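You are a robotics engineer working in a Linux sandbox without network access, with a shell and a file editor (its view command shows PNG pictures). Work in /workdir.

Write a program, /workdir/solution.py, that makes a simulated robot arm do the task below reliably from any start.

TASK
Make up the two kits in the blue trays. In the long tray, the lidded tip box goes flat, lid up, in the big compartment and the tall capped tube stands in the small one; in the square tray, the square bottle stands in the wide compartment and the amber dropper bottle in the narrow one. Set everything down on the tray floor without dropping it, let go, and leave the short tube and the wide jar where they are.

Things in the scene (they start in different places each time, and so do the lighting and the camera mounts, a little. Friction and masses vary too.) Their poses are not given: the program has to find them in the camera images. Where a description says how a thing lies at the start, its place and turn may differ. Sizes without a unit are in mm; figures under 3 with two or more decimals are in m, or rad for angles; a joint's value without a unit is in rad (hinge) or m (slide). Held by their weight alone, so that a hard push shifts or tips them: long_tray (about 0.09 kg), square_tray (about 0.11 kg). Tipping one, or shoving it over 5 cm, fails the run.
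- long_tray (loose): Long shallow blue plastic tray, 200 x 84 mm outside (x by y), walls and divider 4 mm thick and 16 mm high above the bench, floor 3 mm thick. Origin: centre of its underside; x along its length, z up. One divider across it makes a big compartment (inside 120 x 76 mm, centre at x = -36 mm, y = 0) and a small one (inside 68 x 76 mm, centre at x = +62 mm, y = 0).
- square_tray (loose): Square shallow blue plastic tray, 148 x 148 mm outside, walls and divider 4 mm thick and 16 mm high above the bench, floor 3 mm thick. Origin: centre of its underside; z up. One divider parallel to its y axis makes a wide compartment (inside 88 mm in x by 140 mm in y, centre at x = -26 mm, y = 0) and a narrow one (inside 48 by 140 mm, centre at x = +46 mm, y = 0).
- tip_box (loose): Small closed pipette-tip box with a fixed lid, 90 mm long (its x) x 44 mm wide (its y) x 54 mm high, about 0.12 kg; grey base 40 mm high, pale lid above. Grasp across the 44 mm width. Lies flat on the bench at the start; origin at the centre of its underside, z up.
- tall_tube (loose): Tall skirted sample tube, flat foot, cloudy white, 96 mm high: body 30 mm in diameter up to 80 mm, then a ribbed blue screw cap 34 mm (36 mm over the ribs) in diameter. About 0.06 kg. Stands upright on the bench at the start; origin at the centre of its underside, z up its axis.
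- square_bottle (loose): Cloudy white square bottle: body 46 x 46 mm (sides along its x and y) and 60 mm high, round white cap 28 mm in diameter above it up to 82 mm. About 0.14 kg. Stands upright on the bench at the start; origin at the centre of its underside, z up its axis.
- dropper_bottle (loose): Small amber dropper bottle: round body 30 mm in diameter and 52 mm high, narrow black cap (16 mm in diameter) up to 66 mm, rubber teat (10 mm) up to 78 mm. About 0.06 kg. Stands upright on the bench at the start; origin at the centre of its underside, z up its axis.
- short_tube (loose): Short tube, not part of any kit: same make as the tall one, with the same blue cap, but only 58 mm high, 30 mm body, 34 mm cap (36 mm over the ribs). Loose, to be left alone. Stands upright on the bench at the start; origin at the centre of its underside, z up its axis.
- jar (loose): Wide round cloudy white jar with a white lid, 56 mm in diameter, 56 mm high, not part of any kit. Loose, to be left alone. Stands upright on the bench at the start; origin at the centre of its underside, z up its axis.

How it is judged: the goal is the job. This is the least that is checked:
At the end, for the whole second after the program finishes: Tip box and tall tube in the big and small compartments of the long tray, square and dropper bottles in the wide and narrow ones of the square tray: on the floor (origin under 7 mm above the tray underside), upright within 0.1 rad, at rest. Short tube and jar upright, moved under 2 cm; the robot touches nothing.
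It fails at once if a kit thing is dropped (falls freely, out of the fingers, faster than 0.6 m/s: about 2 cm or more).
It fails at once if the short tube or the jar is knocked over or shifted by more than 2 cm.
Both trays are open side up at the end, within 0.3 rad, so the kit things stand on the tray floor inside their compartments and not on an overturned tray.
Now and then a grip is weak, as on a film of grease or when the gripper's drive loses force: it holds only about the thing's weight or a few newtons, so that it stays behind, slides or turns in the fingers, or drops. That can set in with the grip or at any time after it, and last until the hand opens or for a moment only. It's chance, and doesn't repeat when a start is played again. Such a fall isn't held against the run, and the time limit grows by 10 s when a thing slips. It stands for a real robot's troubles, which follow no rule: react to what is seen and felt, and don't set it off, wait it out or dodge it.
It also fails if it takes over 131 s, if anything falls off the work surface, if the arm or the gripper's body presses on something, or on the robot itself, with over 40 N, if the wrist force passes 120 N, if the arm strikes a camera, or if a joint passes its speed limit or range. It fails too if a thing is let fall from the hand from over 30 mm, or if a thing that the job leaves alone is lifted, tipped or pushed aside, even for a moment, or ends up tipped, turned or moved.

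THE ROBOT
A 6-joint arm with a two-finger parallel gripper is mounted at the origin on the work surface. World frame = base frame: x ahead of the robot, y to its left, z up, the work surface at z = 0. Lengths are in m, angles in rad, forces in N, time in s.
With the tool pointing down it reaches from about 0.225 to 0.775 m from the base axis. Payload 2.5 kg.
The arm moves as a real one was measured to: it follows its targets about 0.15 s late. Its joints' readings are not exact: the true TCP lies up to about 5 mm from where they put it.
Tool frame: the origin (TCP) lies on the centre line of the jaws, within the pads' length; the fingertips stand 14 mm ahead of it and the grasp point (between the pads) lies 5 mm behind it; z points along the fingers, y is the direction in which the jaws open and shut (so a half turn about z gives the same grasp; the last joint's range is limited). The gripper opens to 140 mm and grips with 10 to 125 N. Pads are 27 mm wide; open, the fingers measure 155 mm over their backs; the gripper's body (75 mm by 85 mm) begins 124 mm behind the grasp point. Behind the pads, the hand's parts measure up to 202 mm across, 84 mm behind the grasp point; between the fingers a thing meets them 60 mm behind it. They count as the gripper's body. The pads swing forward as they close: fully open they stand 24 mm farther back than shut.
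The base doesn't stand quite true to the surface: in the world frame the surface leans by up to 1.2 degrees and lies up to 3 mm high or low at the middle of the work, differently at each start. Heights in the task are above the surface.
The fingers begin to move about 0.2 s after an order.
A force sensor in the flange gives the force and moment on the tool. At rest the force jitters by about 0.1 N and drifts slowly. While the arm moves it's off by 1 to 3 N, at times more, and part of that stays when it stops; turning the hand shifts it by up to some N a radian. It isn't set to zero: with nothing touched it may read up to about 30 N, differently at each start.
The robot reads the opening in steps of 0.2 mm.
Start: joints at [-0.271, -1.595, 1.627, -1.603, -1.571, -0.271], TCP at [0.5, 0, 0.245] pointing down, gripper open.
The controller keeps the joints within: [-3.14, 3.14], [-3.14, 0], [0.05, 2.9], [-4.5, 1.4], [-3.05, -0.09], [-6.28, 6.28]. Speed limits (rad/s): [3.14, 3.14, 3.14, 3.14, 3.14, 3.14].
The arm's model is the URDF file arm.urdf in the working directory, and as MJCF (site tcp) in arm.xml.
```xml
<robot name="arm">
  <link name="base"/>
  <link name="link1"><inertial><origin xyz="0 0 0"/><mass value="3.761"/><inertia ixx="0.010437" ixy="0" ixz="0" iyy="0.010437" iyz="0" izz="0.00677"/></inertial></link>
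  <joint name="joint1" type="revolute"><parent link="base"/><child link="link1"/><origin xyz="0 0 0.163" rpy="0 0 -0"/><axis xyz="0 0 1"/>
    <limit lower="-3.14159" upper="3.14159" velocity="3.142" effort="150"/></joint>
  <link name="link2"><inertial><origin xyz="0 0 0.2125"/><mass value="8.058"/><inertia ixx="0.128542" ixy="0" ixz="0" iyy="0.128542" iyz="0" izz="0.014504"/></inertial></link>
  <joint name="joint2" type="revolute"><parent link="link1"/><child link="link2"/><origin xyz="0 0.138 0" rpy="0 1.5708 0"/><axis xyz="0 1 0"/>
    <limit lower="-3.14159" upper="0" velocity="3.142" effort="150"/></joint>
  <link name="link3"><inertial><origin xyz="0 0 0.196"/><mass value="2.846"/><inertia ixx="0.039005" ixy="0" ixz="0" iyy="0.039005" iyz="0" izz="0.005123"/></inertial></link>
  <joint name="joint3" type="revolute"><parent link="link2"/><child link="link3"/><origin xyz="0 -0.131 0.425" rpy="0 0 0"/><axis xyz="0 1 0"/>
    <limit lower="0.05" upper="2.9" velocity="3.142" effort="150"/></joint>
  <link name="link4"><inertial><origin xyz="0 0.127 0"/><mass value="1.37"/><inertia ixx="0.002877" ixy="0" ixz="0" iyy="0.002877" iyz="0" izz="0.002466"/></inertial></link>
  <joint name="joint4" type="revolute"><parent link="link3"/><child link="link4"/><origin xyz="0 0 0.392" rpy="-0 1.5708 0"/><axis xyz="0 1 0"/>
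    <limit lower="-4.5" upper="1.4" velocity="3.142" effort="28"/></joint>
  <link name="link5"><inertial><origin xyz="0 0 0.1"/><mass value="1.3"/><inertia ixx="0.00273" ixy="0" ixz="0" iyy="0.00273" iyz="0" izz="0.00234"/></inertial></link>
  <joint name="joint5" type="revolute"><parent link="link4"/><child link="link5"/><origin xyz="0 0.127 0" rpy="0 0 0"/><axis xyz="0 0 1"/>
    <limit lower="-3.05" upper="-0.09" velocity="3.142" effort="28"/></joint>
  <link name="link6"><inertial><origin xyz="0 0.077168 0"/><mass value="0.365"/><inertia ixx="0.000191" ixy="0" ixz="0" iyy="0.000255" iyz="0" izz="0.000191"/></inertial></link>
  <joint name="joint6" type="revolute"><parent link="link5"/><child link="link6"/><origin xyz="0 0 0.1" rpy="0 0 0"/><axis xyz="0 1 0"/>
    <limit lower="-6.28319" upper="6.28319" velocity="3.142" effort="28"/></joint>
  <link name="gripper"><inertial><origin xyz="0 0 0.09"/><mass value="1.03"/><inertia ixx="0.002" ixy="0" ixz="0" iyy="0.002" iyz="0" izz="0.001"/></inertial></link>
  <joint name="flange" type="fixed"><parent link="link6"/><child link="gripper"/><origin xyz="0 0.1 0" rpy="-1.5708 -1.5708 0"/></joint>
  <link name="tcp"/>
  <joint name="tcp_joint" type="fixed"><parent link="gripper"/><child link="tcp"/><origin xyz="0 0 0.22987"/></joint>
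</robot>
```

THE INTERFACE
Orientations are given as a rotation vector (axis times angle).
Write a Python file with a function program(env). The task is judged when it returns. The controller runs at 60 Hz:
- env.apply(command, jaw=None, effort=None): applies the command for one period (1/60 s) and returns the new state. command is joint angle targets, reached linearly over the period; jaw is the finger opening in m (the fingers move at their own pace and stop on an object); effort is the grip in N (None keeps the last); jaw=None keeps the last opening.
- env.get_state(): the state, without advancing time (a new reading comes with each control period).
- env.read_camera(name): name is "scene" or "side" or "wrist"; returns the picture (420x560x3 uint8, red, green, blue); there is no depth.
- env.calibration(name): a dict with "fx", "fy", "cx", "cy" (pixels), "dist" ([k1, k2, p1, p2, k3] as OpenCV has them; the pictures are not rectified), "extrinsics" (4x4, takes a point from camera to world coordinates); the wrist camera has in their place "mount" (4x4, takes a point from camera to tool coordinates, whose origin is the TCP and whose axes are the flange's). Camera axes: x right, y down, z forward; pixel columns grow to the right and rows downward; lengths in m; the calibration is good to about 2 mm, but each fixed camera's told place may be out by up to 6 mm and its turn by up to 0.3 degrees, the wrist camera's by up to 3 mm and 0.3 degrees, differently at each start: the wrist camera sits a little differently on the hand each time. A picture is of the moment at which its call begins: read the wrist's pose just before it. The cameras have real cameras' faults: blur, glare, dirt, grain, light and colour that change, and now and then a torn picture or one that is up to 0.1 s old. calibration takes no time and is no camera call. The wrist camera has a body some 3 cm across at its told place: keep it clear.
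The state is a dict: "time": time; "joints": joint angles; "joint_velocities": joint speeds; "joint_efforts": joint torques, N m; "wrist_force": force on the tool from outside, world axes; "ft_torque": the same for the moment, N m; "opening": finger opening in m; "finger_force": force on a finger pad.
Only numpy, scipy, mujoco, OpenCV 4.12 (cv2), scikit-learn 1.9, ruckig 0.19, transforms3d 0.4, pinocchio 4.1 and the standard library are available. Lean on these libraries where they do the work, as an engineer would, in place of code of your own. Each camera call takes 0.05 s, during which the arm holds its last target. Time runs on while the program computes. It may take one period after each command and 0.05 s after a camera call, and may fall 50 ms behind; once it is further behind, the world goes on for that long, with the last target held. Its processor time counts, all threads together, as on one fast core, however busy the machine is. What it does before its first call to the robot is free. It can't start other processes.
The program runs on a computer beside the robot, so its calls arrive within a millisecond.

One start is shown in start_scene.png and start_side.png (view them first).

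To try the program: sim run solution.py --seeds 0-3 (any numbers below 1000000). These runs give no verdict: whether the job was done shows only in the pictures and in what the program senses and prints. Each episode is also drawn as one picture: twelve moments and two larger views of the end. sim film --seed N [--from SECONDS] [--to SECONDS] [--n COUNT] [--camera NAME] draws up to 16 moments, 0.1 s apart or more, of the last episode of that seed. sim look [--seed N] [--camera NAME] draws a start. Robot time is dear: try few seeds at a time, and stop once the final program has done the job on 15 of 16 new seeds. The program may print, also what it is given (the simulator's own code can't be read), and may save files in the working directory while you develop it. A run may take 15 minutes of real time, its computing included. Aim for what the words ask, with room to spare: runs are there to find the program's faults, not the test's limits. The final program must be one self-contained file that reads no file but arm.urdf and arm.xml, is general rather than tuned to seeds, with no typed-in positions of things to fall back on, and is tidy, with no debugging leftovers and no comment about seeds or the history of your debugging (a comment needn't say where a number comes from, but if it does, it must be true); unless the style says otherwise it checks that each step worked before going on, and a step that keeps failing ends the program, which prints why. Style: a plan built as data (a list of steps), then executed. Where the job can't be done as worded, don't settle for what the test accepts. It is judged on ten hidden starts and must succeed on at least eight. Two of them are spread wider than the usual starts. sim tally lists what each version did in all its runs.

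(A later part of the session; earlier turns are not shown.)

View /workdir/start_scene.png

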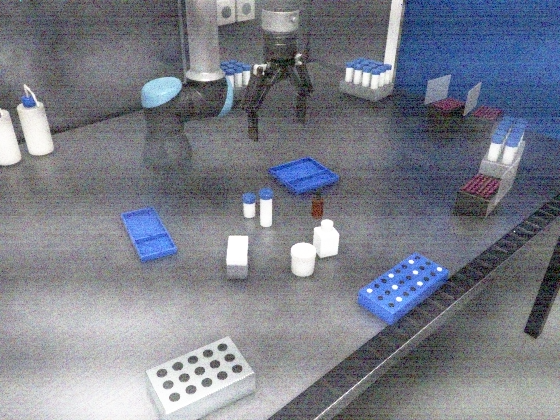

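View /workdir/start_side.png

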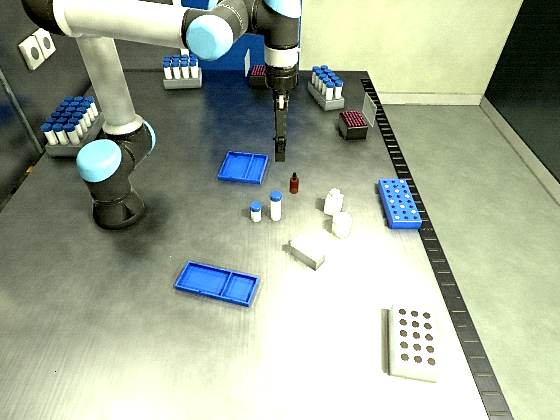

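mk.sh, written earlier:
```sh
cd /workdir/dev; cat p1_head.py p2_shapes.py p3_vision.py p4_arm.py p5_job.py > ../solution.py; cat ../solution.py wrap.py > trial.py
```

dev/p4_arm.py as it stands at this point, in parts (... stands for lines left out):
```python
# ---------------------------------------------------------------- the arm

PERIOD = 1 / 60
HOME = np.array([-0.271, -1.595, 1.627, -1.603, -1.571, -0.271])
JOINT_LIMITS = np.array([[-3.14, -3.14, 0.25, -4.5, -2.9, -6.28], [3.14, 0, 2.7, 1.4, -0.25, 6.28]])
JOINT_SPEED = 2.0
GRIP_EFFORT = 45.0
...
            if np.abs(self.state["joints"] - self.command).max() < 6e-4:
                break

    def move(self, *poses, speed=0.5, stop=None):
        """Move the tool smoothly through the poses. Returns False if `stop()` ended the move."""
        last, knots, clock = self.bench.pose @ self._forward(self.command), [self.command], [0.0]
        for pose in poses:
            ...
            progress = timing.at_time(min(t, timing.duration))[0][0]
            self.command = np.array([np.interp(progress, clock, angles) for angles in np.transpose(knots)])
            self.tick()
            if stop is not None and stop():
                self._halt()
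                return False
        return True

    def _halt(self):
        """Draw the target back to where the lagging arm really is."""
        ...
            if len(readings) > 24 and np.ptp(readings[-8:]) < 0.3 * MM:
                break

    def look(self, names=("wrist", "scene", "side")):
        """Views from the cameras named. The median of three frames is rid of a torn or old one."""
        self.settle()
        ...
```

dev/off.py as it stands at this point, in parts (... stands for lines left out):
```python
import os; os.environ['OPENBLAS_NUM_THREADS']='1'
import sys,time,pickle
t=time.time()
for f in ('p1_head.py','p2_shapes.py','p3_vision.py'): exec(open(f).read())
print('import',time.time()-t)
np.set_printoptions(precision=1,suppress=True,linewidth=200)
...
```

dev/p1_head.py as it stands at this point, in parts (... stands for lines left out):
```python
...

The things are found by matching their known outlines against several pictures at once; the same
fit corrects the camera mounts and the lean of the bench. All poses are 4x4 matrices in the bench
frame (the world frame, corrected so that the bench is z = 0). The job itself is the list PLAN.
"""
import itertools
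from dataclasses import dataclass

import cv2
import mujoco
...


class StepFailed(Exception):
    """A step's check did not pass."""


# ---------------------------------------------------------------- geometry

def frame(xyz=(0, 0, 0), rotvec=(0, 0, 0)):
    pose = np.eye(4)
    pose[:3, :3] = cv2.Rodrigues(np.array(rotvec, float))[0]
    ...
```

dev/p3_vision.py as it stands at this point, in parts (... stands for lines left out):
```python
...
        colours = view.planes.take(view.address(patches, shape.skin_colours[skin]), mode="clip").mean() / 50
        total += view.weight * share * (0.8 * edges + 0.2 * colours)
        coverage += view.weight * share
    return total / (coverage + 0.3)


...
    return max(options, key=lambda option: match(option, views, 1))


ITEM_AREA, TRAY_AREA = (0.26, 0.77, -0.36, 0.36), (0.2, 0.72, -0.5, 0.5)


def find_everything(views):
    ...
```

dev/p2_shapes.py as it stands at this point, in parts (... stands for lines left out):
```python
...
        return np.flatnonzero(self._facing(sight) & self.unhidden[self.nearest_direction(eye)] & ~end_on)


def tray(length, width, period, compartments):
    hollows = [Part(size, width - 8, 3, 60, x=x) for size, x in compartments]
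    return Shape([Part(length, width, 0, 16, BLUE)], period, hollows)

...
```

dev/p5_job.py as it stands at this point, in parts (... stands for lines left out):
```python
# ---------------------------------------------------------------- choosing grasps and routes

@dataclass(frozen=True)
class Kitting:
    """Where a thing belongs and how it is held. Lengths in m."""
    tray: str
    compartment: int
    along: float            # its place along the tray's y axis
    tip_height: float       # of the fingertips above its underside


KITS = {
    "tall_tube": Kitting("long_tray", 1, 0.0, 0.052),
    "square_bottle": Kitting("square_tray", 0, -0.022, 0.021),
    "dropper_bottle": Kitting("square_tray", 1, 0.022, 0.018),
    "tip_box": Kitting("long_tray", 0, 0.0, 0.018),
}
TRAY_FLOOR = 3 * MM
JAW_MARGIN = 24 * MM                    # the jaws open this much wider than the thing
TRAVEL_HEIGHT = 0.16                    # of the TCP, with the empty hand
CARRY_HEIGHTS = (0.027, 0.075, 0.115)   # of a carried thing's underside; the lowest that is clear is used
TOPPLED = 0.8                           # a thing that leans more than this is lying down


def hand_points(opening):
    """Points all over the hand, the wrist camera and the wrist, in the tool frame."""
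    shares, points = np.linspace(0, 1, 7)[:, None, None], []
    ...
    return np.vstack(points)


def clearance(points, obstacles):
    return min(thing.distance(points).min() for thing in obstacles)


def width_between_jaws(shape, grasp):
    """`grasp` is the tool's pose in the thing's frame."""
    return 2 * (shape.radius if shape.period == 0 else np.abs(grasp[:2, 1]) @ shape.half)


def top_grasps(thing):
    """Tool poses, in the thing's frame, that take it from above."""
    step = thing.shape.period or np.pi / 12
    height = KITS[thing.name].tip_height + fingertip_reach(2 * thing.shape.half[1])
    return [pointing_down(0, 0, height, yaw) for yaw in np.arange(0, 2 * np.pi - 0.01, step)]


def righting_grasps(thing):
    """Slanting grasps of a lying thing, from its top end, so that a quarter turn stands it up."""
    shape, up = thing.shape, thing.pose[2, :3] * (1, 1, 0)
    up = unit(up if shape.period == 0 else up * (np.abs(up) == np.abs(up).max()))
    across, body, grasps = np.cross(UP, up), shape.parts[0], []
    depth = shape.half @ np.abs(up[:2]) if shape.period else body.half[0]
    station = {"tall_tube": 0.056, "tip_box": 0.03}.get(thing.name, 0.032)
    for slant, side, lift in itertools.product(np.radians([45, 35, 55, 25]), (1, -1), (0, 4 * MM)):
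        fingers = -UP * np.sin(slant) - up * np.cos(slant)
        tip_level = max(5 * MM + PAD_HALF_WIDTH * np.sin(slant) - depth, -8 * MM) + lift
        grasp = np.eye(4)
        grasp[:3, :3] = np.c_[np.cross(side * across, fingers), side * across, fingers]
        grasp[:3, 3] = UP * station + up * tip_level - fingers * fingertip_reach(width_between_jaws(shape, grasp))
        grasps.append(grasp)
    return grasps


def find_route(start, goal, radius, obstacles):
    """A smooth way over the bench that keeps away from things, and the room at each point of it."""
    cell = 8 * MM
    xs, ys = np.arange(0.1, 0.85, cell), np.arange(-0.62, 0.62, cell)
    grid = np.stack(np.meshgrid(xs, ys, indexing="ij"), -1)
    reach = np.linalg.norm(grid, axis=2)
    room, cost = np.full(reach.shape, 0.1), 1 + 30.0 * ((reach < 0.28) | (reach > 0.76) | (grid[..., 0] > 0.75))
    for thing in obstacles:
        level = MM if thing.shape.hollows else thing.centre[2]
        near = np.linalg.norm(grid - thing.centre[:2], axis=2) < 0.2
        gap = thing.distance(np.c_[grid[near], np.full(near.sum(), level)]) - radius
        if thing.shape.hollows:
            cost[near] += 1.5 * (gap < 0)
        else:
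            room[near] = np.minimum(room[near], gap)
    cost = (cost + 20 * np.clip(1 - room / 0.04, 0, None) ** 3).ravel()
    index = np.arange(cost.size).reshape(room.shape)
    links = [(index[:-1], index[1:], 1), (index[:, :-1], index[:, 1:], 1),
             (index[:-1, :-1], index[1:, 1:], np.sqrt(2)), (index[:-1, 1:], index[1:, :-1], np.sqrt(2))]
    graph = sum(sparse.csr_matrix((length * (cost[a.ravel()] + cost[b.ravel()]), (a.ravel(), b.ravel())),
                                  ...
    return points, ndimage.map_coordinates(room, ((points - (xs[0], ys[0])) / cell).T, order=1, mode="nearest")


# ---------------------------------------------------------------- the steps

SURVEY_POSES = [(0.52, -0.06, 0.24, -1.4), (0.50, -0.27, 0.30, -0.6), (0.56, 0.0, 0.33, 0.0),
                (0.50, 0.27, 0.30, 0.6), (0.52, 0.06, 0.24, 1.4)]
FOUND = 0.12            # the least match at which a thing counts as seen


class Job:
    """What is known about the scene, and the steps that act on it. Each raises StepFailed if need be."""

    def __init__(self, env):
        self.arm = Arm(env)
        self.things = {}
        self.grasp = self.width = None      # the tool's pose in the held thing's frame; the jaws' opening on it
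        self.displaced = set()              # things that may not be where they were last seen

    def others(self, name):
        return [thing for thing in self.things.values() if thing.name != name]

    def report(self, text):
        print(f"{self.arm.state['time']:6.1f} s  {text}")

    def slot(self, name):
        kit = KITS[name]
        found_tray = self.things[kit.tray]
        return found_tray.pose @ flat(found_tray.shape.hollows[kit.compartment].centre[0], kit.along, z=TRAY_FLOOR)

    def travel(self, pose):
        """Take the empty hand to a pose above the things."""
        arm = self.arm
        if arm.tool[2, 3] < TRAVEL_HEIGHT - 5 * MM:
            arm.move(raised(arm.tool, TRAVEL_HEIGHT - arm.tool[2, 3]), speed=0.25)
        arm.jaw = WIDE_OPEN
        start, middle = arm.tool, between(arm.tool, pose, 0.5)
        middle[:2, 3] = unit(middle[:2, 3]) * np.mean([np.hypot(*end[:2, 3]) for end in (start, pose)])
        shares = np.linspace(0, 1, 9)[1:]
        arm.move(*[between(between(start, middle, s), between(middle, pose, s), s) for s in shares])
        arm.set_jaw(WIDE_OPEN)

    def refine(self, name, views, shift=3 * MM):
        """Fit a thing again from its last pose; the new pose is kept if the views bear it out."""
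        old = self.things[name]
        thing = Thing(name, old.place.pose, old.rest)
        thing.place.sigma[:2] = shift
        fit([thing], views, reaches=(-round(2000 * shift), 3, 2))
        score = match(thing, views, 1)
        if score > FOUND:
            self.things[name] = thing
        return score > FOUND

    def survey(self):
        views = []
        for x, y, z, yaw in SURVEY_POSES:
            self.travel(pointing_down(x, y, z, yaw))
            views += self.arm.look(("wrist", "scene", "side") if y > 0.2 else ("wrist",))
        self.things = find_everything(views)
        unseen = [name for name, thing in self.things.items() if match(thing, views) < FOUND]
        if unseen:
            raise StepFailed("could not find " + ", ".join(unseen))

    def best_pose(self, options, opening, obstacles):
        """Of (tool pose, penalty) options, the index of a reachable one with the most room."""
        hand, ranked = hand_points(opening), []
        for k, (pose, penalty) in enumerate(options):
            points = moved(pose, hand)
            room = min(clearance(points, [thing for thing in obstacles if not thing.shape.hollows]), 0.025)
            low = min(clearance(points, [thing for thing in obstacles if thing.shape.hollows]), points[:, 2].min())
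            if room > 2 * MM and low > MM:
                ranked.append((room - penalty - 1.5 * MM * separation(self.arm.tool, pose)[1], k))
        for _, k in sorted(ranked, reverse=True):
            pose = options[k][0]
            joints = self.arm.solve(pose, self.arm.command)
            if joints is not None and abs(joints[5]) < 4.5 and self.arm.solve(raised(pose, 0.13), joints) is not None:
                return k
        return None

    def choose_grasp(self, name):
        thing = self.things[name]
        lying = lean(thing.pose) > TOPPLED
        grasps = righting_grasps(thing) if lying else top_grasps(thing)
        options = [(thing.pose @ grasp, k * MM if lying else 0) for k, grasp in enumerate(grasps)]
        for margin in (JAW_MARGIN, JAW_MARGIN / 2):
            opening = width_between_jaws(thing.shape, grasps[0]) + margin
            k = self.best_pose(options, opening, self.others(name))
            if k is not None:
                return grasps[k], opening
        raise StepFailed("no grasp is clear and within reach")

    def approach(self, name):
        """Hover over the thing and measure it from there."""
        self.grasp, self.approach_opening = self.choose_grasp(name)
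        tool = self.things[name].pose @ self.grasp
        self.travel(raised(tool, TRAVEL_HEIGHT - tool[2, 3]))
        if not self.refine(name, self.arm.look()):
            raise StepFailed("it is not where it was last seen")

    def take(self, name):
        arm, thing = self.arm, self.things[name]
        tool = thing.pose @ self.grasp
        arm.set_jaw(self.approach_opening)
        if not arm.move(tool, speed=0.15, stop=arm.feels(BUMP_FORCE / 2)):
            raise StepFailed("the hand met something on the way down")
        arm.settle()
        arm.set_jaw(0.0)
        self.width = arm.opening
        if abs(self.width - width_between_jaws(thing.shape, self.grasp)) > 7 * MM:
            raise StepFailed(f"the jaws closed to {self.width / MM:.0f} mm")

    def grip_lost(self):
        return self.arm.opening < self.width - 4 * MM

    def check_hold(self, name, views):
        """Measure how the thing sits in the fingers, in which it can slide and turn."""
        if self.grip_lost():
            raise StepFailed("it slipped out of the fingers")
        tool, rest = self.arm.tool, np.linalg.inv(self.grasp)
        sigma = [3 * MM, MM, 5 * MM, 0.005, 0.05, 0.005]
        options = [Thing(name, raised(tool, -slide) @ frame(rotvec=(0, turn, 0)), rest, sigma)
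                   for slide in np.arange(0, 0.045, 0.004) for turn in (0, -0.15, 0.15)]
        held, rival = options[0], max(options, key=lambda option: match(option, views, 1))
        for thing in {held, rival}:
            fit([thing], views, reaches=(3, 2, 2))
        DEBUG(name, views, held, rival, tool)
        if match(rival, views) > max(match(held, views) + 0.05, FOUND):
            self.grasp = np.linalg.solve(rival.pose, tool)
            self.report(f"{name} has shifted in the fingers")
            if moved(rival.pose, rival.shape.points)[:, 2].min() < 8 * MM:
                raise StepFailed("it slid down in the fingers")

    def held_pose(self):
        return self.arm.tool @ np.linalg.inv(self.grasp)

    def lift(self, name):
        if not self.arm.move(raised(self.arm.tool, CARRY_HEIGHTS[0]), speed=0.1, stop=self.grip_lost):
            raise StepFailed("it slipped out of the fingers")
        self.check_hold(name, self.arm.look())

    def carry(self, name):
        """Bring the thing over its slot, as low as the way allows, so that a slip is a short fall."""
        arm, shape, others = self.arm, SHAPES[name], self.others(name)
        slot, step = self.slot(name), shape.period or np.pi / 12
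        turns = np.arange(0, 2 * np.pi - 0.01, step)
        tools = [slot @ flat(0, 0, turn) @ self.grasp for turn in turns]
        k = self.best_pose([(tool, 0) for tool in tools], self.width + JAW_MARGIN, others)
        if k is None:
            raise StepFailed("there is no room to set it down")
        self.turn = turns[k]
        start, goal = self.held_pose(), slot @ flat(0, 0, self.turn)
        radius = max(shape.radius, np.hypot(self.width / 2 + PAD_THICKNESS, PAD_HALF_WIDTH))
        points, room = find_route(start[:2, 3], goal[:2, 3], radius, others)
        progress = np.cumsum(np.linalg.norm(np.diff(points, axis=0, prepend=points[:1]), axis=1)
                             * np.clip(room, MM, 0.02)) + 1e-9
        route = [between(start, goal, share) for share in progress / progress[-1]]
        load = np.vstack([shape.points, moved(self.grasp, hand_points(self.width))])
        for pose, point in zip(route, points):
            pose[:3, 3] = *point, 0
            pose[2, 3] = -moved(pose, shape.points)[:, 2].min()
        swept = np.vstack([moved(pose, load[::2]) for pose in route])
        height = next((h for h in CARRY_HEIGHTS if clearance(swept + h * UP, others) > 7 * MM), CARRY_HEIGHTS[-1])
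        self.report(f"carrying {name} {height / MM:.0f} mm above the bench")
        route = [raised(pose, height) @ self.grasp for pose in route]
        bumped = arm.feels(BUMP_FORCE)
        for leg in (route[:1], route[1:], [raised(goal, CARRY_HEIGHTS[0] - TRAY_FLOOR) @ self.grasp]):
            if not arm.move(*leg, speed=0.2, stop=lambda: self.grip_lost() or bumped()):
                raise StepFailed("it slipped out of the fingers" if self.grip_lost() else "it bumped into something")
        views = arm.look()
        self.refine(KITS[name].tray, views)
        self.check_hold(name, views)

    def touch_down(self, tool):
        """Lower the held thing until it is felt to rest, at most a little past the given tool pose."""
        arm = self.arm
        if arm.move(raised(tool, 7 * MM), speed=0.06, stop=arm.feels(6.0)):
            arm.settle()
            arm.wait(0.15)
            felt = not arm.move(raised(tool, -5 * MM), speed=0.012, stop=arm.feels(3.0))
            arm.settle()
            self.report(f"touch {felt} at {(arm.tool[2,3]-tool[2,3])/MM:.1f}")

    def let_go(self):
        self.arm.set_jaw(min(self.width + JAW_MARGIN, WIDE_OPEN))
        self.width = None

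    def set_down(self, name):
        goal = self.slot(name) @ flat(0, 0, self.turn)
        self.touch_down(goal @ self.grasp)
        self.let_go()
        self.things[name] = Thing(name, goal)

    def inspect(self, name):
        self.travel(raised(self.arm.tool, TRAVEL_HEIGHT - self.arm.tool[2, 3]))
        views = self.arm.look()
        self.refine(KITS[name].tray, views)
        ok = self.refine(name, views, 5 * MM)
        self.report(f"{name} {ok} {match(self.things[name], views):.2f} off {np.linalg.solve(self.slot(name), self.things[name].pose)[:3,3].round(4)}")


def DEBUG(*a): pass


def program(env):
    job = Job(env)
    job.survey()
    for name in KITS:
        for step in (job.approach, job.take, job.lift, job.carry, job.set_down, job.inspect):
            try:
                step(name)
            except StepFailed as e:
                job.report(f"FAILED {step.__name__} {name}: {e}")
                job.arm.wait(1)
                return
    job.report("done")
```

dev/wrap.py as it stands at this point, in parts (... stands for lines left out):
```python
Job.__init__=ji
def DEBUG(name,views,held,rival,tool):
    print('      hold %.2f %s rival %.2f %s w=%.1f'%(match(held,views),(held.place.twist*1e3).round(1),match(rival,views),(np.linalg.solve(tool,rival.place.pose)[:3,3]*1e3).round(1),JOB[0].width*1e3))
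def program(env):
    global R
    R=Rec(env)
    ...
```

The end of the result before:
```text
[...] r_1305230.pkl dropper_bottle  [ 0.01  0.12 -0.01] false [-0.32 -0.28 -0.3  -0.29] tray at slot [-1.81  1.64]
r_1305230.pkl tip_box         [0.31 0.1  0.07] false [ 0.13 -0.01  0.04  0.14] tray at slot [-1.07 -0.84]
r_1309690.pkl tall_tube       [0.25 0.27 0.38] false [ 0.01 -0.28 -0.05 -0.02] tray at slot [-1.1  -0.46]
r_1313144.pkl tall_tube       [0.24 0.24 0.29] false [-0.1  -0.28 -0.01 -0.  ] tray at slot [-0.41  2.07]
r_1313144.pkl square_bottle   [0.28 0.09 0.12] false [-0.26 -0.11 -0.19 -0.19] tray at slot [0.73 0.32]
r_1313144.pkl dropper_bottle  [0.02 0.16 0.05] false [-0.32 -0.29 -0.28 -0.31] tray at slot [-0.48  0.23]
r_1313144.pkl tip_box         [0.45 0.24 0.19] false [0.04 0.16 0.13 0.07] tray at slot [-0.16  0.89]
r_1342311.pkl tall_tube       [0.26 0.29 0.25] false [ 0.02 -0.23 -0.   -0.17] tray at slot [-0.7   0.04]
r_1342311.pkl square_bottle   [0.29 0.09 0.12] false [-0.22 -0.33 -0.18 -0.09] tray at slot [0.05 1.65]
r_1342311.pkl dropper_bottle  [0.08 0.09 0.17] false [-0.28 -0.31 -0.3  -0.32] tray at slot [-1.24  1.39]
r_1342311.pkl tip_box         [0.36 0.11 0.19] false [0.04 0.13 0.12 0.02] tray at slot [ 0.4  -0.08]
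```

```bash
cd /workdir/dev; python - <<'E'
s=open('p4_arm.py').read()
s=s.replace('''Returns False if `stop()` ended the move."""''','''Ends early with `stop()`'s answer if that is true."""''')
s=s.replace('''            if stop is not None and stop():
                self._halt()
                return False
        return True
''','''            reason = stop()
            if reason:
                self._halt()
                return reason
        return None
''').replace("stop=None):","stop=lambda: None):")
s=s.replace('''HOME = np.array([-0.271, -1.595, 1.627, -1.603, -1.571, -0.271])
''','')
s=s.replace('''names=("wrist", "scene", "side")''','''names=("side", "scene", "wrist")''')
open('p4_arm.py','w').write(s)
s=open('p1_head.py').read()
s=s.replace("import itertools\n","import itertools\nfrom collections import Counter\n")
s=s.replace("The job itself is the list PLAN.","build_plan() lists the steps\nof the job, execute() runs them and splices in recovery steps when one fails.")
s=s.replace('''    """A step's check did not pass."""
''','''    """A step's check did not pass."""


class Blocked(StepFailed):
    """The thing cannot be taken now, but perhaps once others have gone."""
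''')
open('p1_head.py','w').write(s)
s=open('p3_vision.py').read()
s=s.replace('''ITEM_AREA, TRAY_AREA = (0.26, 0.77, -0.36, 0.36), (0.2, 0.72, -0.5, 0.5)
''','''ITEM_AREA, TRAY_AREA = (0.25, 0.77, -0.4, 0.4), (0.2, 0.72, -0.54, 0.54)       # x and y ranges searched

# The least match at which a thing counts as seen; faint, translucent things score low.
LEAST_MATCH = {"long_tray": 0.2, "square_tray": 0.2, "tip_box": 0.1, "tall_tube": 0.08,
               "square_bottle": 0.02, "dropper_bottle": -0.12, "short_tube": 0.1, "jar": 0.1}
''')
s=s.replace('''    return total / (coverage + 0.3)''','''    return total / (coverage + 0.3) if coverage > 0.2 else -1.0''')
s=s.rstrip()+'''


def fallen_rests(shape):
    """Ways in which a thing may lie after a fall: on its side, or propped on a tray's wall."""
    def rest(roll, pitch, height=0.0):
        pose = frame(rotvec=(roll, pitch, 0))
        points = moved(pose, shape.points)
        pose[:3, 3] = *-moved(pose, shape.centre)[:2], height - points[:, 2].min()
        return pose

    side = np.pi / 2
    rests = [rest(side, 0), rest(side, 0, 16 * MM), rest(side - 0.2, 0), rest(side + 0.2, 0), rest(0.3, 0)]
    return rests + ([rest(0, 0.2), rest(0, side)] if shape.period == np.pi else [])


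def find_again(name, views, area, others):
    """The best account of where and how a thing lies in the area, or None."""
    scores = {}
    for thing in search(name, views, area, slack=1, count=3):
        floors = [other for other in others if other.shape.hollows and other.distance(thing.pose[:3, 3] + MM * UP) < 0]
        thing.place.nominal[2, 3] = TRAY_FLOOR if floors else 0
        fit([thing], views, reaches=(-4, 3, 2))
        scores[thing] = match(thing, views, 1) + 0.03       # upright is the likelier way
    for rest in fallen_rests(SHAPES[name]):
        for thing in search(name, views, area, rest, slack=1, count=2):
            thing.place.sigma[2:5] = 3 * MM, 0.05, 0.05
            fit([thing], views, reaches=(-4, 3, 3, 2))
            if lean(thing.pose) > 0.12:
                scores[thing] = match(thing, views, 1)
    for thing in sorted(scores, key=scores.get, reverse=True):
        if scores[thing] > LEAST_MATCH[name] and not any(overlap(thing, other) for other in others):
            return thing
    return None


'''
open('p3_vision.py','w').write(s)
s=open('p2_shapes.py').read()
s=s.replace('''def tray(length''','''TRAY_FLOOR = 3 * MM


def tray(length''').replace("Part(size, width - 8, 3, 60, x=x)","Part(size, width - 8, TRAY_FLOOR / MM, 60, x=x)")
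open('p2_shapes.py','w').write(s)
s=open('p5_job.py').read()
route=s[s.index('def find_route'):s.index('# ---------------------------------------------------------------- the steps')]
hand=s[s.index('def hand_points'):s.index('def clearance')]
new='''# ---------------------------------------------------------------- choosing grasps and routes

@dataclass(frozen=True)
class Kitting:
    """Where a thing belongs and how it is held. Lengths in m."""
    tray: str
    compartment: int
    along: float            # its place along the tray's y axis
    tip_height: float       # of the fingertips above its underside, when it is taken from above
    tip_station: float      # the same, when it is taken lying down


KITS = {                    # tallest first, which leaves the hand more room for the rest
    "tall_tube": Kitting("long_tray", 1, 0.0, 0.052, 0.042),
    "square_bottle": Kitting("square_tray", 0, -0.022, 0.021, 0.026),
    "dropper_bottle": Kitting("square_tray", 1, 0.022, 0.018, 0.022),
    "tip_box": Kitting("long_tray", 0, 0.0, 0.018, 0.025),
}
JAW_MARGIN = 24 * MM        # the jaws open this much wider than the thing
TOPPLED = 0.8               # a thing that leans more than this is lying down


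'''+hand+'''def clearance(points, obstacles):
    """The least gap between any obstacle and each set of points."""
    return np.min([thing.distance(points).min(-1) for thing in obstacles], 0)


def width_between_jaws(shape, grasp):
    """`grasp` is the tool's pose in the thing's frame."""
    return 2 * (shape.radius if shape.period == 0 else np.abs(grasp[:2, 1]) @ shape.half)


def like_turns(shape):
    """Turns about z that leave the shape looking the same."""
    return np.arange(0, 2 * np.pi - 0.01, shape.period or np.pi / 12)


def stood_up(pose, pivot):
    """The pose, turned upright the shortest way about a point of its own."""
    turned = frame(rotvec=unit(np.cross(pose[:3, 2], UP)) * lean(pose)) @ pose
    turned[:3, 3] += moved(pose, pivot) - moved(turned, pivot)
    return turned


def grounded(pose, shape):
    """The pose, shifted up or down so that the shape just touches the bench."""
    return raised(pose, -moved(pose, shape.points)[:, 2].min())


def top_grasps(thing):
    """(Tool pose in the thing's frame, penalty) for the ways of taking it from above."""
    height = KITS[thing.name].tip_height + fingertip_reach(2 * thing.shape.half[1])
    return [(pointing_down(0, 0, height + extra, turn), 2 * extra)
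            for extra in (0, 9 * MM) for turn in like_turns(thing.shape)]


def righting_grasps(thing):
    """The same for a lying thing: slanting in from its top end, so that a quarter turn stands it up."""
    shape, up, grasps = thing.shape, thing.pose[2, :3] * (1, 1, 0), []
    up = unit(up if shape.period == 0 else up * (np.abs(up) == np.abs(up).max()))
    depth = shape.half @ np.abs(up[:2]) if shape.period else shape.parts[0].half[0]
    for slant, side, extra in itertools.product(np.radians([15, 25, 35, 45, 55, 65]), (1, -1), (0, 4 * MM)):
        fingers, jaws = -UP * np.sin(slant) - up * np.cos(slant), side * np.cross(UP, up)
        tip_level = max(4 * MM + PAD_HALF_WIDTH * np.sin(slant) - depth, -8 * MM) + extra
        grasp = np.eye(4)
        grasp[:3, :3] = np.c_[np.cross(jaws, fingers), jaws, fingers]
        grasp[:3, 3] = (UP * KITS[thing.name].tip_station + up * tip_level
                        - fingers * fingertip_reach(width_between_jaws(shape, grasp)))
        grasps.append((grasp, 2 * extra + 0.015 * abs(slant - 0.7)))
    return grasps


'''+route+'''# ---------------------------------------------------------------- the steps

SURVEY_POSES = [(0.52, -0.06, 0.24, -1.4), (0.50, -0.27, 0.30, -0.6), (0.56, 0.0, 0.33, 0.0),
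                (0.50, 0.27, 0.30, 0.6), (0.52, 0.06, 0.24, 1.4)]       # the tool's x, y, z and yaw
TRAVEL_HEIGHT = 0.16        # of the TCP, with the hand empty
# Heights of a carried thing's underside. The lowest clear one is used, so that a slip is a short fall.
OVER_BENCH, OVER_WALL = 0.014, 0.026
CARRY_HEIGHTS = (OVER_BENCH, OVER_WALL, 0.05, 0.075, 0.115)
CARRY_SPEED = 0.14


class Job:
    """What is known about the scene, and the steps that act on it. A step raises StepFailed if need be."""

    def __init__(self, env):
        self.arm = Arm(env)
        self.things = {}
        self.surveys = 0
        self.grasp = None           # the tool's pose in the frame of the thing being taken
        self.opening = WIDE_OPEN    # at which the jaws go down round it
        self.width = None           # the jaws' opening on it, while it is held
        self.limping = False        # its grip is known to be weak, with no place to put it down
        self.turn = 0.0             # its turn in the tray

    def report(self, text):
        print(f"{self.arm.state['time']:6.1f} s  {text}")

    # -- knowledge

    def others(self, name):
        return [thing for thing in self.things.values() if thing.name != name]

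    def slot(self, name):
        kit = KITS[name]
        its_tray = self.things[kit.tray]
        return its_tray.pose @ flat(its_tray.shape.hollows[kit.compartment].centre[0], kit.along, z=TRAY_FLOOR)

    def is_home(self, name):
        """Whether it was last seen standing on the floor of its compartment."""
        thing, its_tray = self.things[name], self.things[KITS[name].tray]
        foot = thing.shape.points[thing.shape.points[:, 2] < MM]
        foot = moved(np.linalg.solve(its_tray.pose, thing.pose), foot) + 5 * MM * UP
        return lean(thing.pose) < 0.1 and its_tray.shape.hollows[KITS[name].compartment].distance(foot).max() < 2 * MM

    def refine(self, name, views, reach=6):
        """Fit a thing again near its last pose; the new pose is kept if the views bear it out."""
        old = self.things[name]
        thing = Thing(name, old.place.pose, old.rest, list(old.place.sigma))
        thing.place.sigma[:2] = reach * MM / 2
        fit([thing], views, reaches=(-reach, 3, 2))
        seen = match(thing, views, 1) > LEAST_MATCH[name]
        if seen:
            self.things[name] = thing
        return seen

    def best_pose(self, name, options, opening):
        """The index of the reachable option with the most room for the hand, or None.

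        An option is (tool pose, penalty, further poses that must be within reach).
        """
        arm, others = self.arm, self.others(name)
        hands = np.array([moved(option[0], hand_points(opening)) for option in options])
        room = clearance(hands, [thing for thing in others if not thing.shape.hollows])
        low = np.minimum(clearance(hands, [thing for thing in others if thing.shape.hollows]), hands[..., 2].min(1))
        merit = np.minimum(room, 0.025) + np.minimum(low, 3 * MM) - [
            penalty + 1.5 * MM * separation(arm.tool, pose)[1] for pose, penalty, _ in options]
        for k in np.argsort(-merit):
            pose, _, further = options[k]
            joints = arm.solve(pose, arm.command) if room[k] > 2 * MM and low[k] > MM else None
            if joints is not None and abs(joints[5]) < 5 and all(
                    arm.solve(other, joints) is not None for other in (at_travel_height(pose), *further)):
                return k
        return None

    # -- moving with the hand empty

    def rise(self):
        if self.arm.tool[2, 3] < TRAVEL_HEIGHT - 5 * MM:
            self.arm.move(at_travel_height(self.arm.tool), speed=0.25)

    def unwind(self, limit):
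        """Turn the last joint back to the middle of its range if it is beyond the limit."""
        self.rise()
        spin, tool = self.arm.command[5], self.arm.tool
        if abs(spin) > limit:
            self.arm.move(*[tool @ flat(0, 0, -spin * k / 3) for k in (1, 2, 3)])

    def travel(self, pose):
        """Go to a pose above the things, on a curve that keeps off the base, and open wide."""
        arm = self.arm
        self.rise()
        arm.jaw = WIDE_OPEN
        start, middle = arm.tool, between(arm.tool, pose, 0.5)
        middle[:2, 3] = unit(middle[:2, 3]) * np.mean([np.hypot(*end[:2, 3]) for end in (start, pose)])
        arm.move(*[between(between(start, middle, s), between(middle, pose, s), s) for s in np.arange(1, 9) / 8])
        arm.set_jaw(WIDE_OPEN)

    def tour(self):
        """Views of the whole work area; the fixed cameras are read while the arm is on their far side."""
        self.unwind(1.5)
        views, twist = [], 0.3 * (self.surveys % 3)
        self.surveys += 1
        for x, y, z, yaw in SURVEY_POSES:
            self.travel(pointing_down(x, y, z, yaw + twist))
            views += self.arm.look() if y > 0.2 else self.arm.look(["wrist"])
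        return views

    # -- moving with a thing in the hand

    def held_pose(self):
        return self.arm.tool @ np.linalg.inv(self.grasp)

    def grip_lost(self):
        return self.arm.opening < self.width - 4 * MM

    def measure_hold(self, name, views):
        """Look whether the thing has slid or turned in the fingers, and if so correct the grasp."""
        tool, rest = self.arm.tool, np.linalg.inv(self.grasp)
        firm = Thing(name, tool, rest, [MM, MM, MM, 0.003, 0.005, 0.003])
        options = [Thing(name, raised(tool, -slide) @ frame(rotvec=(0, turn, 0)), rest,
                         [4 * MM, MM, 4 * MM, 0.005, 0.05, 0.005])
                   for slide in np.arange(0, 0.04, 0.005) for turn in (0, -0.15, 0.15, -0.3, 0.3)]
        shifted = max(options, key=lambda option: match(option, views, 2))
        for thing in (firm, shifted):
            fit([thing], views, reaches=(-3, 3, 2))
        distance, angle = separation(firm.pose, shifted.pose)
        if (distance > 5 * MM or angle > 0.08) and match(shifted, views) > max(match(firm, views) + 0.05,
                                                                                LEAST_MATCH[name]):
            self.grasp = np.linalg.solve(shifted.pose, tool)
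            self.report(f"{name} has shifted {distance / MM:.0f} mm and {angle:.2f} rad in the fingers")

    def check_hold(self, name, views):
        if self.grip_lost():
            raise StepFailed("it slipped out of the fingers")
        self.measure_hold(name, views)
        if moved(self.held_pose(), SHAPES[name].points)[:, 2].min() < 7 * MM:
            raise StepFailed("it slid down in the fingers")

    def move_held(self, name, poses, clear_below, speed=CARRY_SPEED):
        """Move the held thing through poses of its own, watching the grip.

        A weak grip fails the step where the thing can be put down; elsewhere the move goes on
        if the thing is seen still to hang in the fingers.
        """
        arm, bumped = self.arm, self.arm.feels(BUMP_FORCE)
        weak = "the grip went weak"

        def trouble():
            if self.grip_lost():
                return "it slipped out of the fingers"
            if arm.state["finger_force"] < 0.6 * GRIP_EFFORT and (clear_below or not self.limping):
                return weak
            return "it bumped into something" if bumped() else None

        while reason := arm.move(*[pose @ self.grasp for pose in poses], speed=speed, stop=trouble):
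            if reason != weak or clear_below:
                raise StepFailed(reason)
            self.report(f"{name}: {weak} with no clear bench below")
            self.limping = True
            self.check_hold(name, arm.look())
            gaps = [np.dot(separation(self.held_pose(), pose), (1, 0.05)) for pose in poses]
            poses = poses[min(np.argmin(gaps) + 1, len(poses) - 1):]

    def convey(self, name, poses, last_height):
        """Take the held thing through poses on the bench, each stretch raised just enough to be clear."""
        shape = SHAPES[name]
        poses = [grounded(pose, shape) for pose in poses]
        load = np.vstack([shape.points[::2], moved(self.grasp, hand_points(self.width))])
        swept = np.array([moved(pose, load) for pose in poses])
        needed = np.full(len(poses), CARRY_HEIGHTS[-1])
        for height in CARRY_HEIGHTS[-2::-1]:
            needed[clearance(swept + height * UP, self.others(name)) > 7 * MM] = height
        needed[-1] = max(needed[-1], last_height)
        needed = ndimage.grey_closing(ndimage.maximum_filter1d(needed, 3), 9, mode="nearest")
        heights = np.maximum(needed[:-1], needed[1:])
        before = moved(self.held_pose(), shape.points)[:, 2].min()
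        for height, stretch in itertools.groupby(range(len(heights)), key=heights.item):
            stretch = list(stretch)
            if abs(height - before) > 3 * MM:
                self.move_held(name, [raised(poses[stretch[0]], height)], min(height, before) < 0.02)
            if height > before + 3 * MM:
                self.check_hold(name, self.arm.look())
            self.move_held(name, [raised(poses[k + 1], height) for k in stretch], height == OVER_BENCH)
            before = height

    def touch_down(self, pose):
        """Lower the held thing to a pose until it is felt to rest. Returns how far short it stopped."""
        arm, tool = self.arm, pose @ self.grasp
        if arm.tool[2, 3] > tool[2, 3] + 9 * MM:
            arm.move(raised(tool, 7 * MM), speed=0.03, stop=arm.feels(6.0))
        arm.settle()
        arm.wait(0.15)
        arm.move(raised(tool, -6 * MM), speed=0.012, stop=arm.feels(3.0))
        arm.settle()
        return arm.tool[2, 3] - tool[2, 3]

    def let_go(self):
        opening = min(self.width + JAW_MARGIN, max(self.opening, self.width + 10 * MM), WIDE_OPEN)
        self.arm.set_jaw(opening)
        self.width, self.limping = None, False
        if self.arm.opening < opening - 5 * MM:
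            raise StepFailed("the jaws did not open")

    # -- the plan's steps

    def survey(self):
        views = self.tour()
        self.things = find_everything(views)
        unseen = [name for name, thing in self.things.items() if match(thing, views) < LEAST_MATCH[name]]
        if unseen:
            raise StepFailed("could not find " + ", ".join(unseen))

    def approach(self, name):
        """Choose a grasp, hover over the thing and measure it from there."""
        self.unwind(3.0)
        thing = self.things[name]
        lying = lean(thing.pose) > TOPPLED
        grasps = righting_grasps(thing) if lying else top_grasps(thing)
        upright = raised(stood_up(thing.pose, thing.shape.centre), 0.08)
        options = [(thing.pose @ grasp, penalty, [upright @ grasp] if lying else []) for grasp, penalty in grasps]
        for margin in (JAW_MARGIN, JAW_MARGIN / 2):
            self.opening = width_between_jaws(thing.shape, grasps[0][0]) + margin
            k = self.best_pose(name, options, self.opening)
            if k is not None:
                break
        else:
            raise Blocked("no grasp is clear and within reach")
        self.grasp = grasps[k][0]
        self.travel(at_travel_height(options[k][0]))
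        if not self.refine(name, self.arm.look()):
            raise StepFailed("it is not where it was last seen")

    def take(self, name):
        arm, thing = self.arm, self.things[name]
        arm.set_jaw(self.opening)
        if arm.move(thing.pose @ self.grasp, speed=0.15, stop=arm.feels(BUMP_FORCE / 2)):
            raise StepFailed("the hand met something on the way down")
        arm.settle()
        arm.set_jaw(0.0)
        self.width = arm.opening
        if abs(self.width - width_between_jaws(thing.shape, self.grasp)) > 8 * MM:
            raise StepFailed(f"the jaws closed to {self.width / MM:.0f} mm")

    def lift(self, name):
        self.move_held(name, [raised(self.held_pose(), OVER_BENCH)], clear_below=True)
        self.check_hold(name, self.arm.look())

    def straighten(self, name):
        """Turn a thing that was taken lying or leaning upright."""
        start = self.held_pose()
        if lean(start) > 0.1:
            upright = stood_up(start, SHAPES[name].centre)
            self.convey(name, [between(start, upright, share) for share in np.linspace(0, 1, 9)], OVER_BENCH)
            self.check_hold(name, self.arm.look())

    def carry(self, name):
        """Bring the thing over its slot, round the other things."""
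        shape, slot = SHAPES[name], self.slot(name)
        turns = like_turns(shape)
        tools = [slot @ flat(0, 0, turn) @ self.grasp for turn in turns]
        k = self.best_pose(name, [(tool, 0, []) for tool in tools], self.width + JAW_MARGIN)
        if k is None:
            raise Blocked("there is no room to set it down")
        self.turn, self.opening = turns[k], self.width + JAW_MARGIN
        start, goal = self.held_pose(), slot @ flat(0, 0, self.turn)
        radius = max(shape.radius, np.hypot(self.width / 2 + PAD_THICKNESS, PAD_HALF_WIDTH))
        points, room = find_route(start[:2, 3], goal[:2, 3], radius, self.others(name))
        turning = np.cumsum(np.linalg.norm(np.diff(points, axis=0), axis=1) * np.clip(room[1:], MM, 0.02) + 1e-9)
        route = [start] + [between(start, goal, share) for share in turning / turning[-1]]
        for pose, point in zip(route[1:], points[1:]):
            pose[:2, 3] = point
        self.convey(name, route, OVER_WALL)

    def set_down(self, name):
        """Line the thing up with the tray as seen from here, lower it on to the floor and let go."""
        for _ in range(2):
            views = self.arm.look()
            self.refine(KITS[name].tray, views)
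            self.check_hold(name, views)
            goal = self.slot(name) @ flat(0, 0, self.turn)
            above = raised(goal, OVER_WALL - TRAY_FLOOR)
            self.move_held(name, [above], clear_below=True)
            if self.touch_down(goal) < 8 * MM:
                self.let_go()
                self.things[name] = Thing(name, goal)
                return
            self.move_held(name, [above], clear_below=True)
        raise StepFailed("it does not go down to the tray's floor")

    def inspect(self, name):
        self.rise()
        x, y = self.things[name].centre[:2]
        self.travel(pointing_down(x, y, TRAVEL_HEIGHT, heading(self.arm.tool[:, 1]) + np.pi / 2))
        views = self.arm.look()
        self.refine(KITS[name].tray, views)
        if not (self.refine(name, views, reach=10) and self.is_home(name)):
            raise StepFailed("it is not seen standing in its compartment")
        self.report(f"{name} stands in its compartment")

    def put_down(self, name):
        """Empty the hand: whatever is still between the fingers is lowered until it rests, then let go."""
        if self.width is None:
            return
        shape, pose = SHAPES[name], self.held_pose()
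        if self.arm.opening > 5 * MM:
            self.measure_hold(name, self.arm.look())
            pose = self.held_pose()
            if 0.1 < lean(pose) < TOPPLED:
                pose = stood_up(pose, np.zeros(3))
                self.arm.move(pose @ self.grasp, speed=0.05, stop=self.arm.feels(6.0))
            self.touch_down(grounded(pose, shape))
        self.things[name] = Thing(name, grounded(pose, shape))
        self.let_go()

    def locate(self, name):
        """Find a thing however it lies: near where it was last known to be, or else anywhere."""
        self.unwind(3.0)
        spot, views = self.things[name].centre[:2], []
        x, y = unit(spot) * np.clip(np.linalg.norm(spot), 0.36, 0.66)
        for turn in (0, -np.copysign(1.5, self.arm.tool[0, 1] * self.arm.tool[1, 1] * 0 - self.arm.command[5])):
            yaw = heading(self.arm.tool[:, 1]) + np.pi / 2 - turn
            self.travel(pointing_down(x - 0.03 * np.cos(yaw), y - 0.03 * np.sin(yaw), 0.2, yaw))
            views += self.arm.look() if turn else self.arm.look(["wrist"])
        for tray_name in {kit.tray for kit in KITS.values()}:
            if np.linalg.norm(self.things[tray_name].centre[:2] - spot) < 0.17:
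                self.refine(tray_name, views, reach=25)
        area = (spot[0] - 0.12, spot[0] + 0.12, spot[1] - 0.12, spot[1] + 0.12)
        found = (find_again(name, views, area, self.others(name))
                 or find_again(name, self.tour(), (*ITEM_AREA[:2], *TRAY_AREA[2:]), self.others(name)))
        if found is None:
            raise StepFailed("it is nowhere to be seen")
        self.things[name] = found
        self.report(f"found {name} at {np.round(found.centre[:2], 3)}, leaning {lean(found.pose):.2f} rad")


def at_travel_height(pose):
    return raised(pose, TRAVEL_HEIGHT - pose[2, 3])


# ---------------------------------------------------------------- the plan

@dataclass(frozen=True)
class Step:
    action: str                 # a method of Job
    thing: str | None = None
    unless_home: bool = False   # left out if the thing is already where it belongs


MAX_FAILURES = 5                # per thing


def transfer(name):
    actions = ("approach", "take", "lift", "straighten", "carry", "set_down", "inspect")
    return [Step(action, name, unless_home=action != "inspect") for action in actions]


def build_plan():
    """Survey, then move each thing; after that, look again at what was already in the same tray."""
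    plan, placed = [Step("survey")], []
    for name, kit in KITS.items():
        plan += transfer(name) + [Step("inspect", other) for other in placed if KITS[other].tray == kit.tray]
        placed.append(name)
    return plan


def replan(failed, remaining, why):
    """The steps to go on with after one has failed."""
    if failed.thing is None:
        return [failed] + remaining
    later = list(itertools.dropwhile(lambda step: step.thing == failed.thing, remaining))
    recovery = [Step("put_down", failed.thing), Step("locate", failed.thing)]
    if isinstance(why, Blocked):
        return recovery + later + transfer(failed.thing)
    return recovery + transfer(failed.thing) + later


def execute(job, plan):
    remaining, failures = list(plan), Counter()
    while remaining:
        step = remaining.pop(0)
        if step.unless_home and job.is_home(step.thing):
            continue
        try:
            getattr(job, step.action)(*([step.thing] if step.thing else []))
        except StepFailed as why:
            job.report(f"{step.action} {step.thing or ''} failed: {why}")
            failures[step.thing] += 1
            if failures[step.thing] >= MAX_FAILURES:
                job.report(f"giving up after {MAX_FAILURES} failures, the last because {why}")
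                return
            remaining = replan(step, remaining, why)
    job.report("both kits are made up")


def program(env):
    execute(Job(env), build_plan())
'''
new=new.replace("(0, -np.copysign(1.5, self.arm.tool[0, 1] * self.arm.tool[1, 1] * 0 - self.arm.command[5]))","(0, np.copysign(1.5, self.arm.command[5]))").replace("+ np.pi / 2 - turn","+ np.pi / 2 + turn")
new=new.replace("        hands = np.array([moved(option[0], hand_points(opening)) for option in options])","        hand = hand_points(opening)\n        hands = np.array([moved(option[0], hand) for option in options])")
open('p5_job.py','w').write(new)

s=open('wrap.py').read()
a=s.index('def DEBUG');b=s.index('def program')
s=s[:a]+'''_fa=find_again
def find_again(name,views,area,others):
    r=_fa(name,views,area,others)
    if r: print('      again',round(match(r,views,1),2),[round(float(match(r,[v],1)),2) for v in views],'z',r.centre[2].round(4))
    return r
_td=Job.touch_down
def td(s,p):
    r=_td(s,p); print('      touch %.1f'%(r*1e3)); return r
Job.touch_down=td
_rf=Job.refine
def rf(s,name,views,reach=6):
    p=s.things[name].pose; r=_rf(s,name,views,reach); m=match(s.things[name],views,1); d=separation(p,s.things[name].pose)[0]
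    if m<LEAST_MATCH[name]+.07 or d>.0035: print('      refine',name,r,'%.2f moved %.1f'%(m,d*1e3))
    return r
Job.refine=rf
'''+s[b:]
open('wrap.py','w').write(s)
E
cat > inj.py <<'E'

# ---- dev fault injection: topple each listed thing before its first transfer
TOPPLE=%s
_carry=Job.carry
def carry(s,name):
    if name in TOPPLE:
        TOPPLE.remove(name); sh=SHAPES[name]; st=s.held_pose(); rng=np.random.default_rng(int(st[0,3]*1e3))
        for _ in range(500):
            xy=rng.uniform((.38,-.2),(.66,.2)); 
            if clearance(np.array([[*xy,.02]]),s.others(name))>.1: break
        pts,_=find_route(st[:2,3],xy,sh.radius,s.others(name)); route=[]
        for p in pts: r=st.copy(); r[:2,3]=p; route.append(r)
        s.convey(name,route,OVER_BENCH); st=s.held_pose()
        ax=s.arm.tool[:3,1] if name!='tip_box' else s.arm.tool[:3,0]
        ang={'tip_box':.85,'square_bottle':.8}.get(name,.6)*rng.choice([-1,1])
        t=st.copy(); t[:3,:3]=frame(rotvec=ax*ang)[:3,:3]@st[:3,:3]; t[:3,3]+=moved(st,sh.centre)-moved(t,sh.centre)
        t=grounded(t,sh); s.arm.move(raised(t,.02)@s.grasp,speed=.1); s.touch_down(t); s.opening=.14; s.width=.1 if name=='tip_box' else s.width; s.let_go(); s.arm.wait(.5)
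        s.things[name]=Thing(name,t); raise StepFailed('INJECTED topple')
    _carry(s,name)
Job.carry=carry
E
sh mk.sh; (cat trial.py; sed "s/=%s/=['tall_tube','dropper_bottle']/" inj.py) > trial2.py; cd ..; sim run dev/trial.py --seeds 7; sim run dev/trial2.py --seeds 10-11
```

```text
seed 7: ran (85.08 s, 3.65 s of it while the program computed)
  peaks (forces smoothed over 0.04 s; joint_speed as a share of its limit): {'wrist_N': 10.06, 'joint_speed': 0.63}
  printed:
          touch -0.6
      23.3 s  tall_tube stands in its compartment
          touch 5.3
      36.7 s  square_bottle stands in its compartment
      42.2 s  lift dropper_bottle failed: the grip went weak
          touch 3.4
          again 0.34 [0.27, 0.28, 0.28, 0.28] z 0.039
      47.1 s  found dropper_bottle at [ 0.612 -0.163], leaning 0.00 rad
          touch 2.6
      64.5 s  dropper_bottle stands in its compartment
      65.8 s  square_bottle stands in its compartment
          refine long_tray True 0.26 moved 0.6
          touch -1.5
      81.9 s  tip_box stands in its compartment
          refine long_tray True 0.25 moved 0.6
      83.2 s  tall_tube stands in its compartment
      83.2 s  both kits are made up
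    id 1231461
seed 7 drawn, picture: /workdir/pics/film_22_7.png
1 run
seed 10: stopped at 141.01 s: out of time (141.01 s, 5.71 s of it while the program computed)
  peaks (forces smoothed over 0.04 s; joint_speed as a share of its limit): {'wrist_N': 12.11, 'joint_speed': 0.63}
  printed:
          touch 1.3
      19.8 s  carry tall_tube failed: INJECTED topple
          again 0.38 [0.4, 0.32, 0.14, 0.32] z 0.0171
      23.4 s  found tall_tube at [0.412 0.173], leaning 1.55 rad
          refine long_tray True 0.26 moved 3.4
          touch 4.9
      41.1 s  tall_tube stands in its compartment
          touch 0.5
      57.7 s  square_bottle stands in its compartment
          touch 2.9
      69.5 s  carry dropper_bottle failed: INJECTED topple
          again 0.44 [0.37, 0.38, 0.34, 0.34] z 0.0159
      73.2 s  found dropper_bottle at [0.388 0.193], leaning 1.58 rad
      79.0 s  lift dropper_bottle failed: the grip went weak
          touch 3.3
          again 0.45 [0.36, 0.38, 0.34, 0.37] z 0.0163
      85.0 s  found dropper_bottle at [0.39  0.193], leaning 1.64 rad
      91.3 s  dropper_bottle has shifted 4 mm and 0.08 rad in the fingers
      91.9 s  straighten dropper_bottle failed: the grip went weak
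          touch 2.7
          again 0.46 [0.38, 0.37, 0.36, 0.36] z 0.0159
      98.5 s  found dropper_bottle at [0.391 0.194], leaning 1.60 rad
          refine square_tray True 0.26 moved 3.0
          touch 1.9
          refine dropper_bottle True 0.09 moved 4.2
     119.5 s  dropper_bottle stands in its compartment
     120.8 s  square_bottle stands in its compartment
          refine long_tray False 0.19 moved 0.0
          touch 1.7
          refine long_tray True 0.26 moved 1.4
     140.1 s  tip_box stands in its compartment
seed 11: ran (64.16 s, 4.19 s of it while the program computed)
  peaks (forces smoothed over 0.04 s; joint_speed as a share of its limit): {'wrist_N': 37.14, 'joint_speed': 0.63}
  printed:
          touch -0.9
      19.4 s  carry tall_tube failed: INJECTED topple
          again 0.46 [0.37, 0.44, 0.29, 0.36] z 0.0163
      23.1 s  found tall_tube at [0.512 0.089], leaning 1.57 rad
      29.3 s  lift tall_tube failed: it bumped into something
          touch -1.1
          again 0.46 [0.37, 0.43, 0.28, 0.39] z 0.0161
      34.4 s  found tall_tube at [0.512 0.088], leaning 1.59 rad
      40.5 s  lift tall_tube failed: it bumped into something
          touch -0.4
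          again 0.47 [0.39, 0.46, 0.28, 0.37] z 0.0162
      45.5 s  found tall_tube at [0.512 0.088], leaning 1.59 rad
      51.7 s  lift tall_tube failed: it bumped into something
          touch -0.3
          again 0.42 [0.4, 0.29, 0.26, 0.37] z 0.0162
      56.8 s  found tall_tube at [0.512 0.088], leaning 1.59 rad
      62.9 s  lift tall_tube failed: it bumped into something
      62.9 s  giving up after 5 failures, the last because it bumped into something
    id 1319518
seed 10 drawn, picture: /workdir/pics/film_24_10.png
seed 11 drawn, picture: /workdir/pics/film_24_11.png
2 run
```

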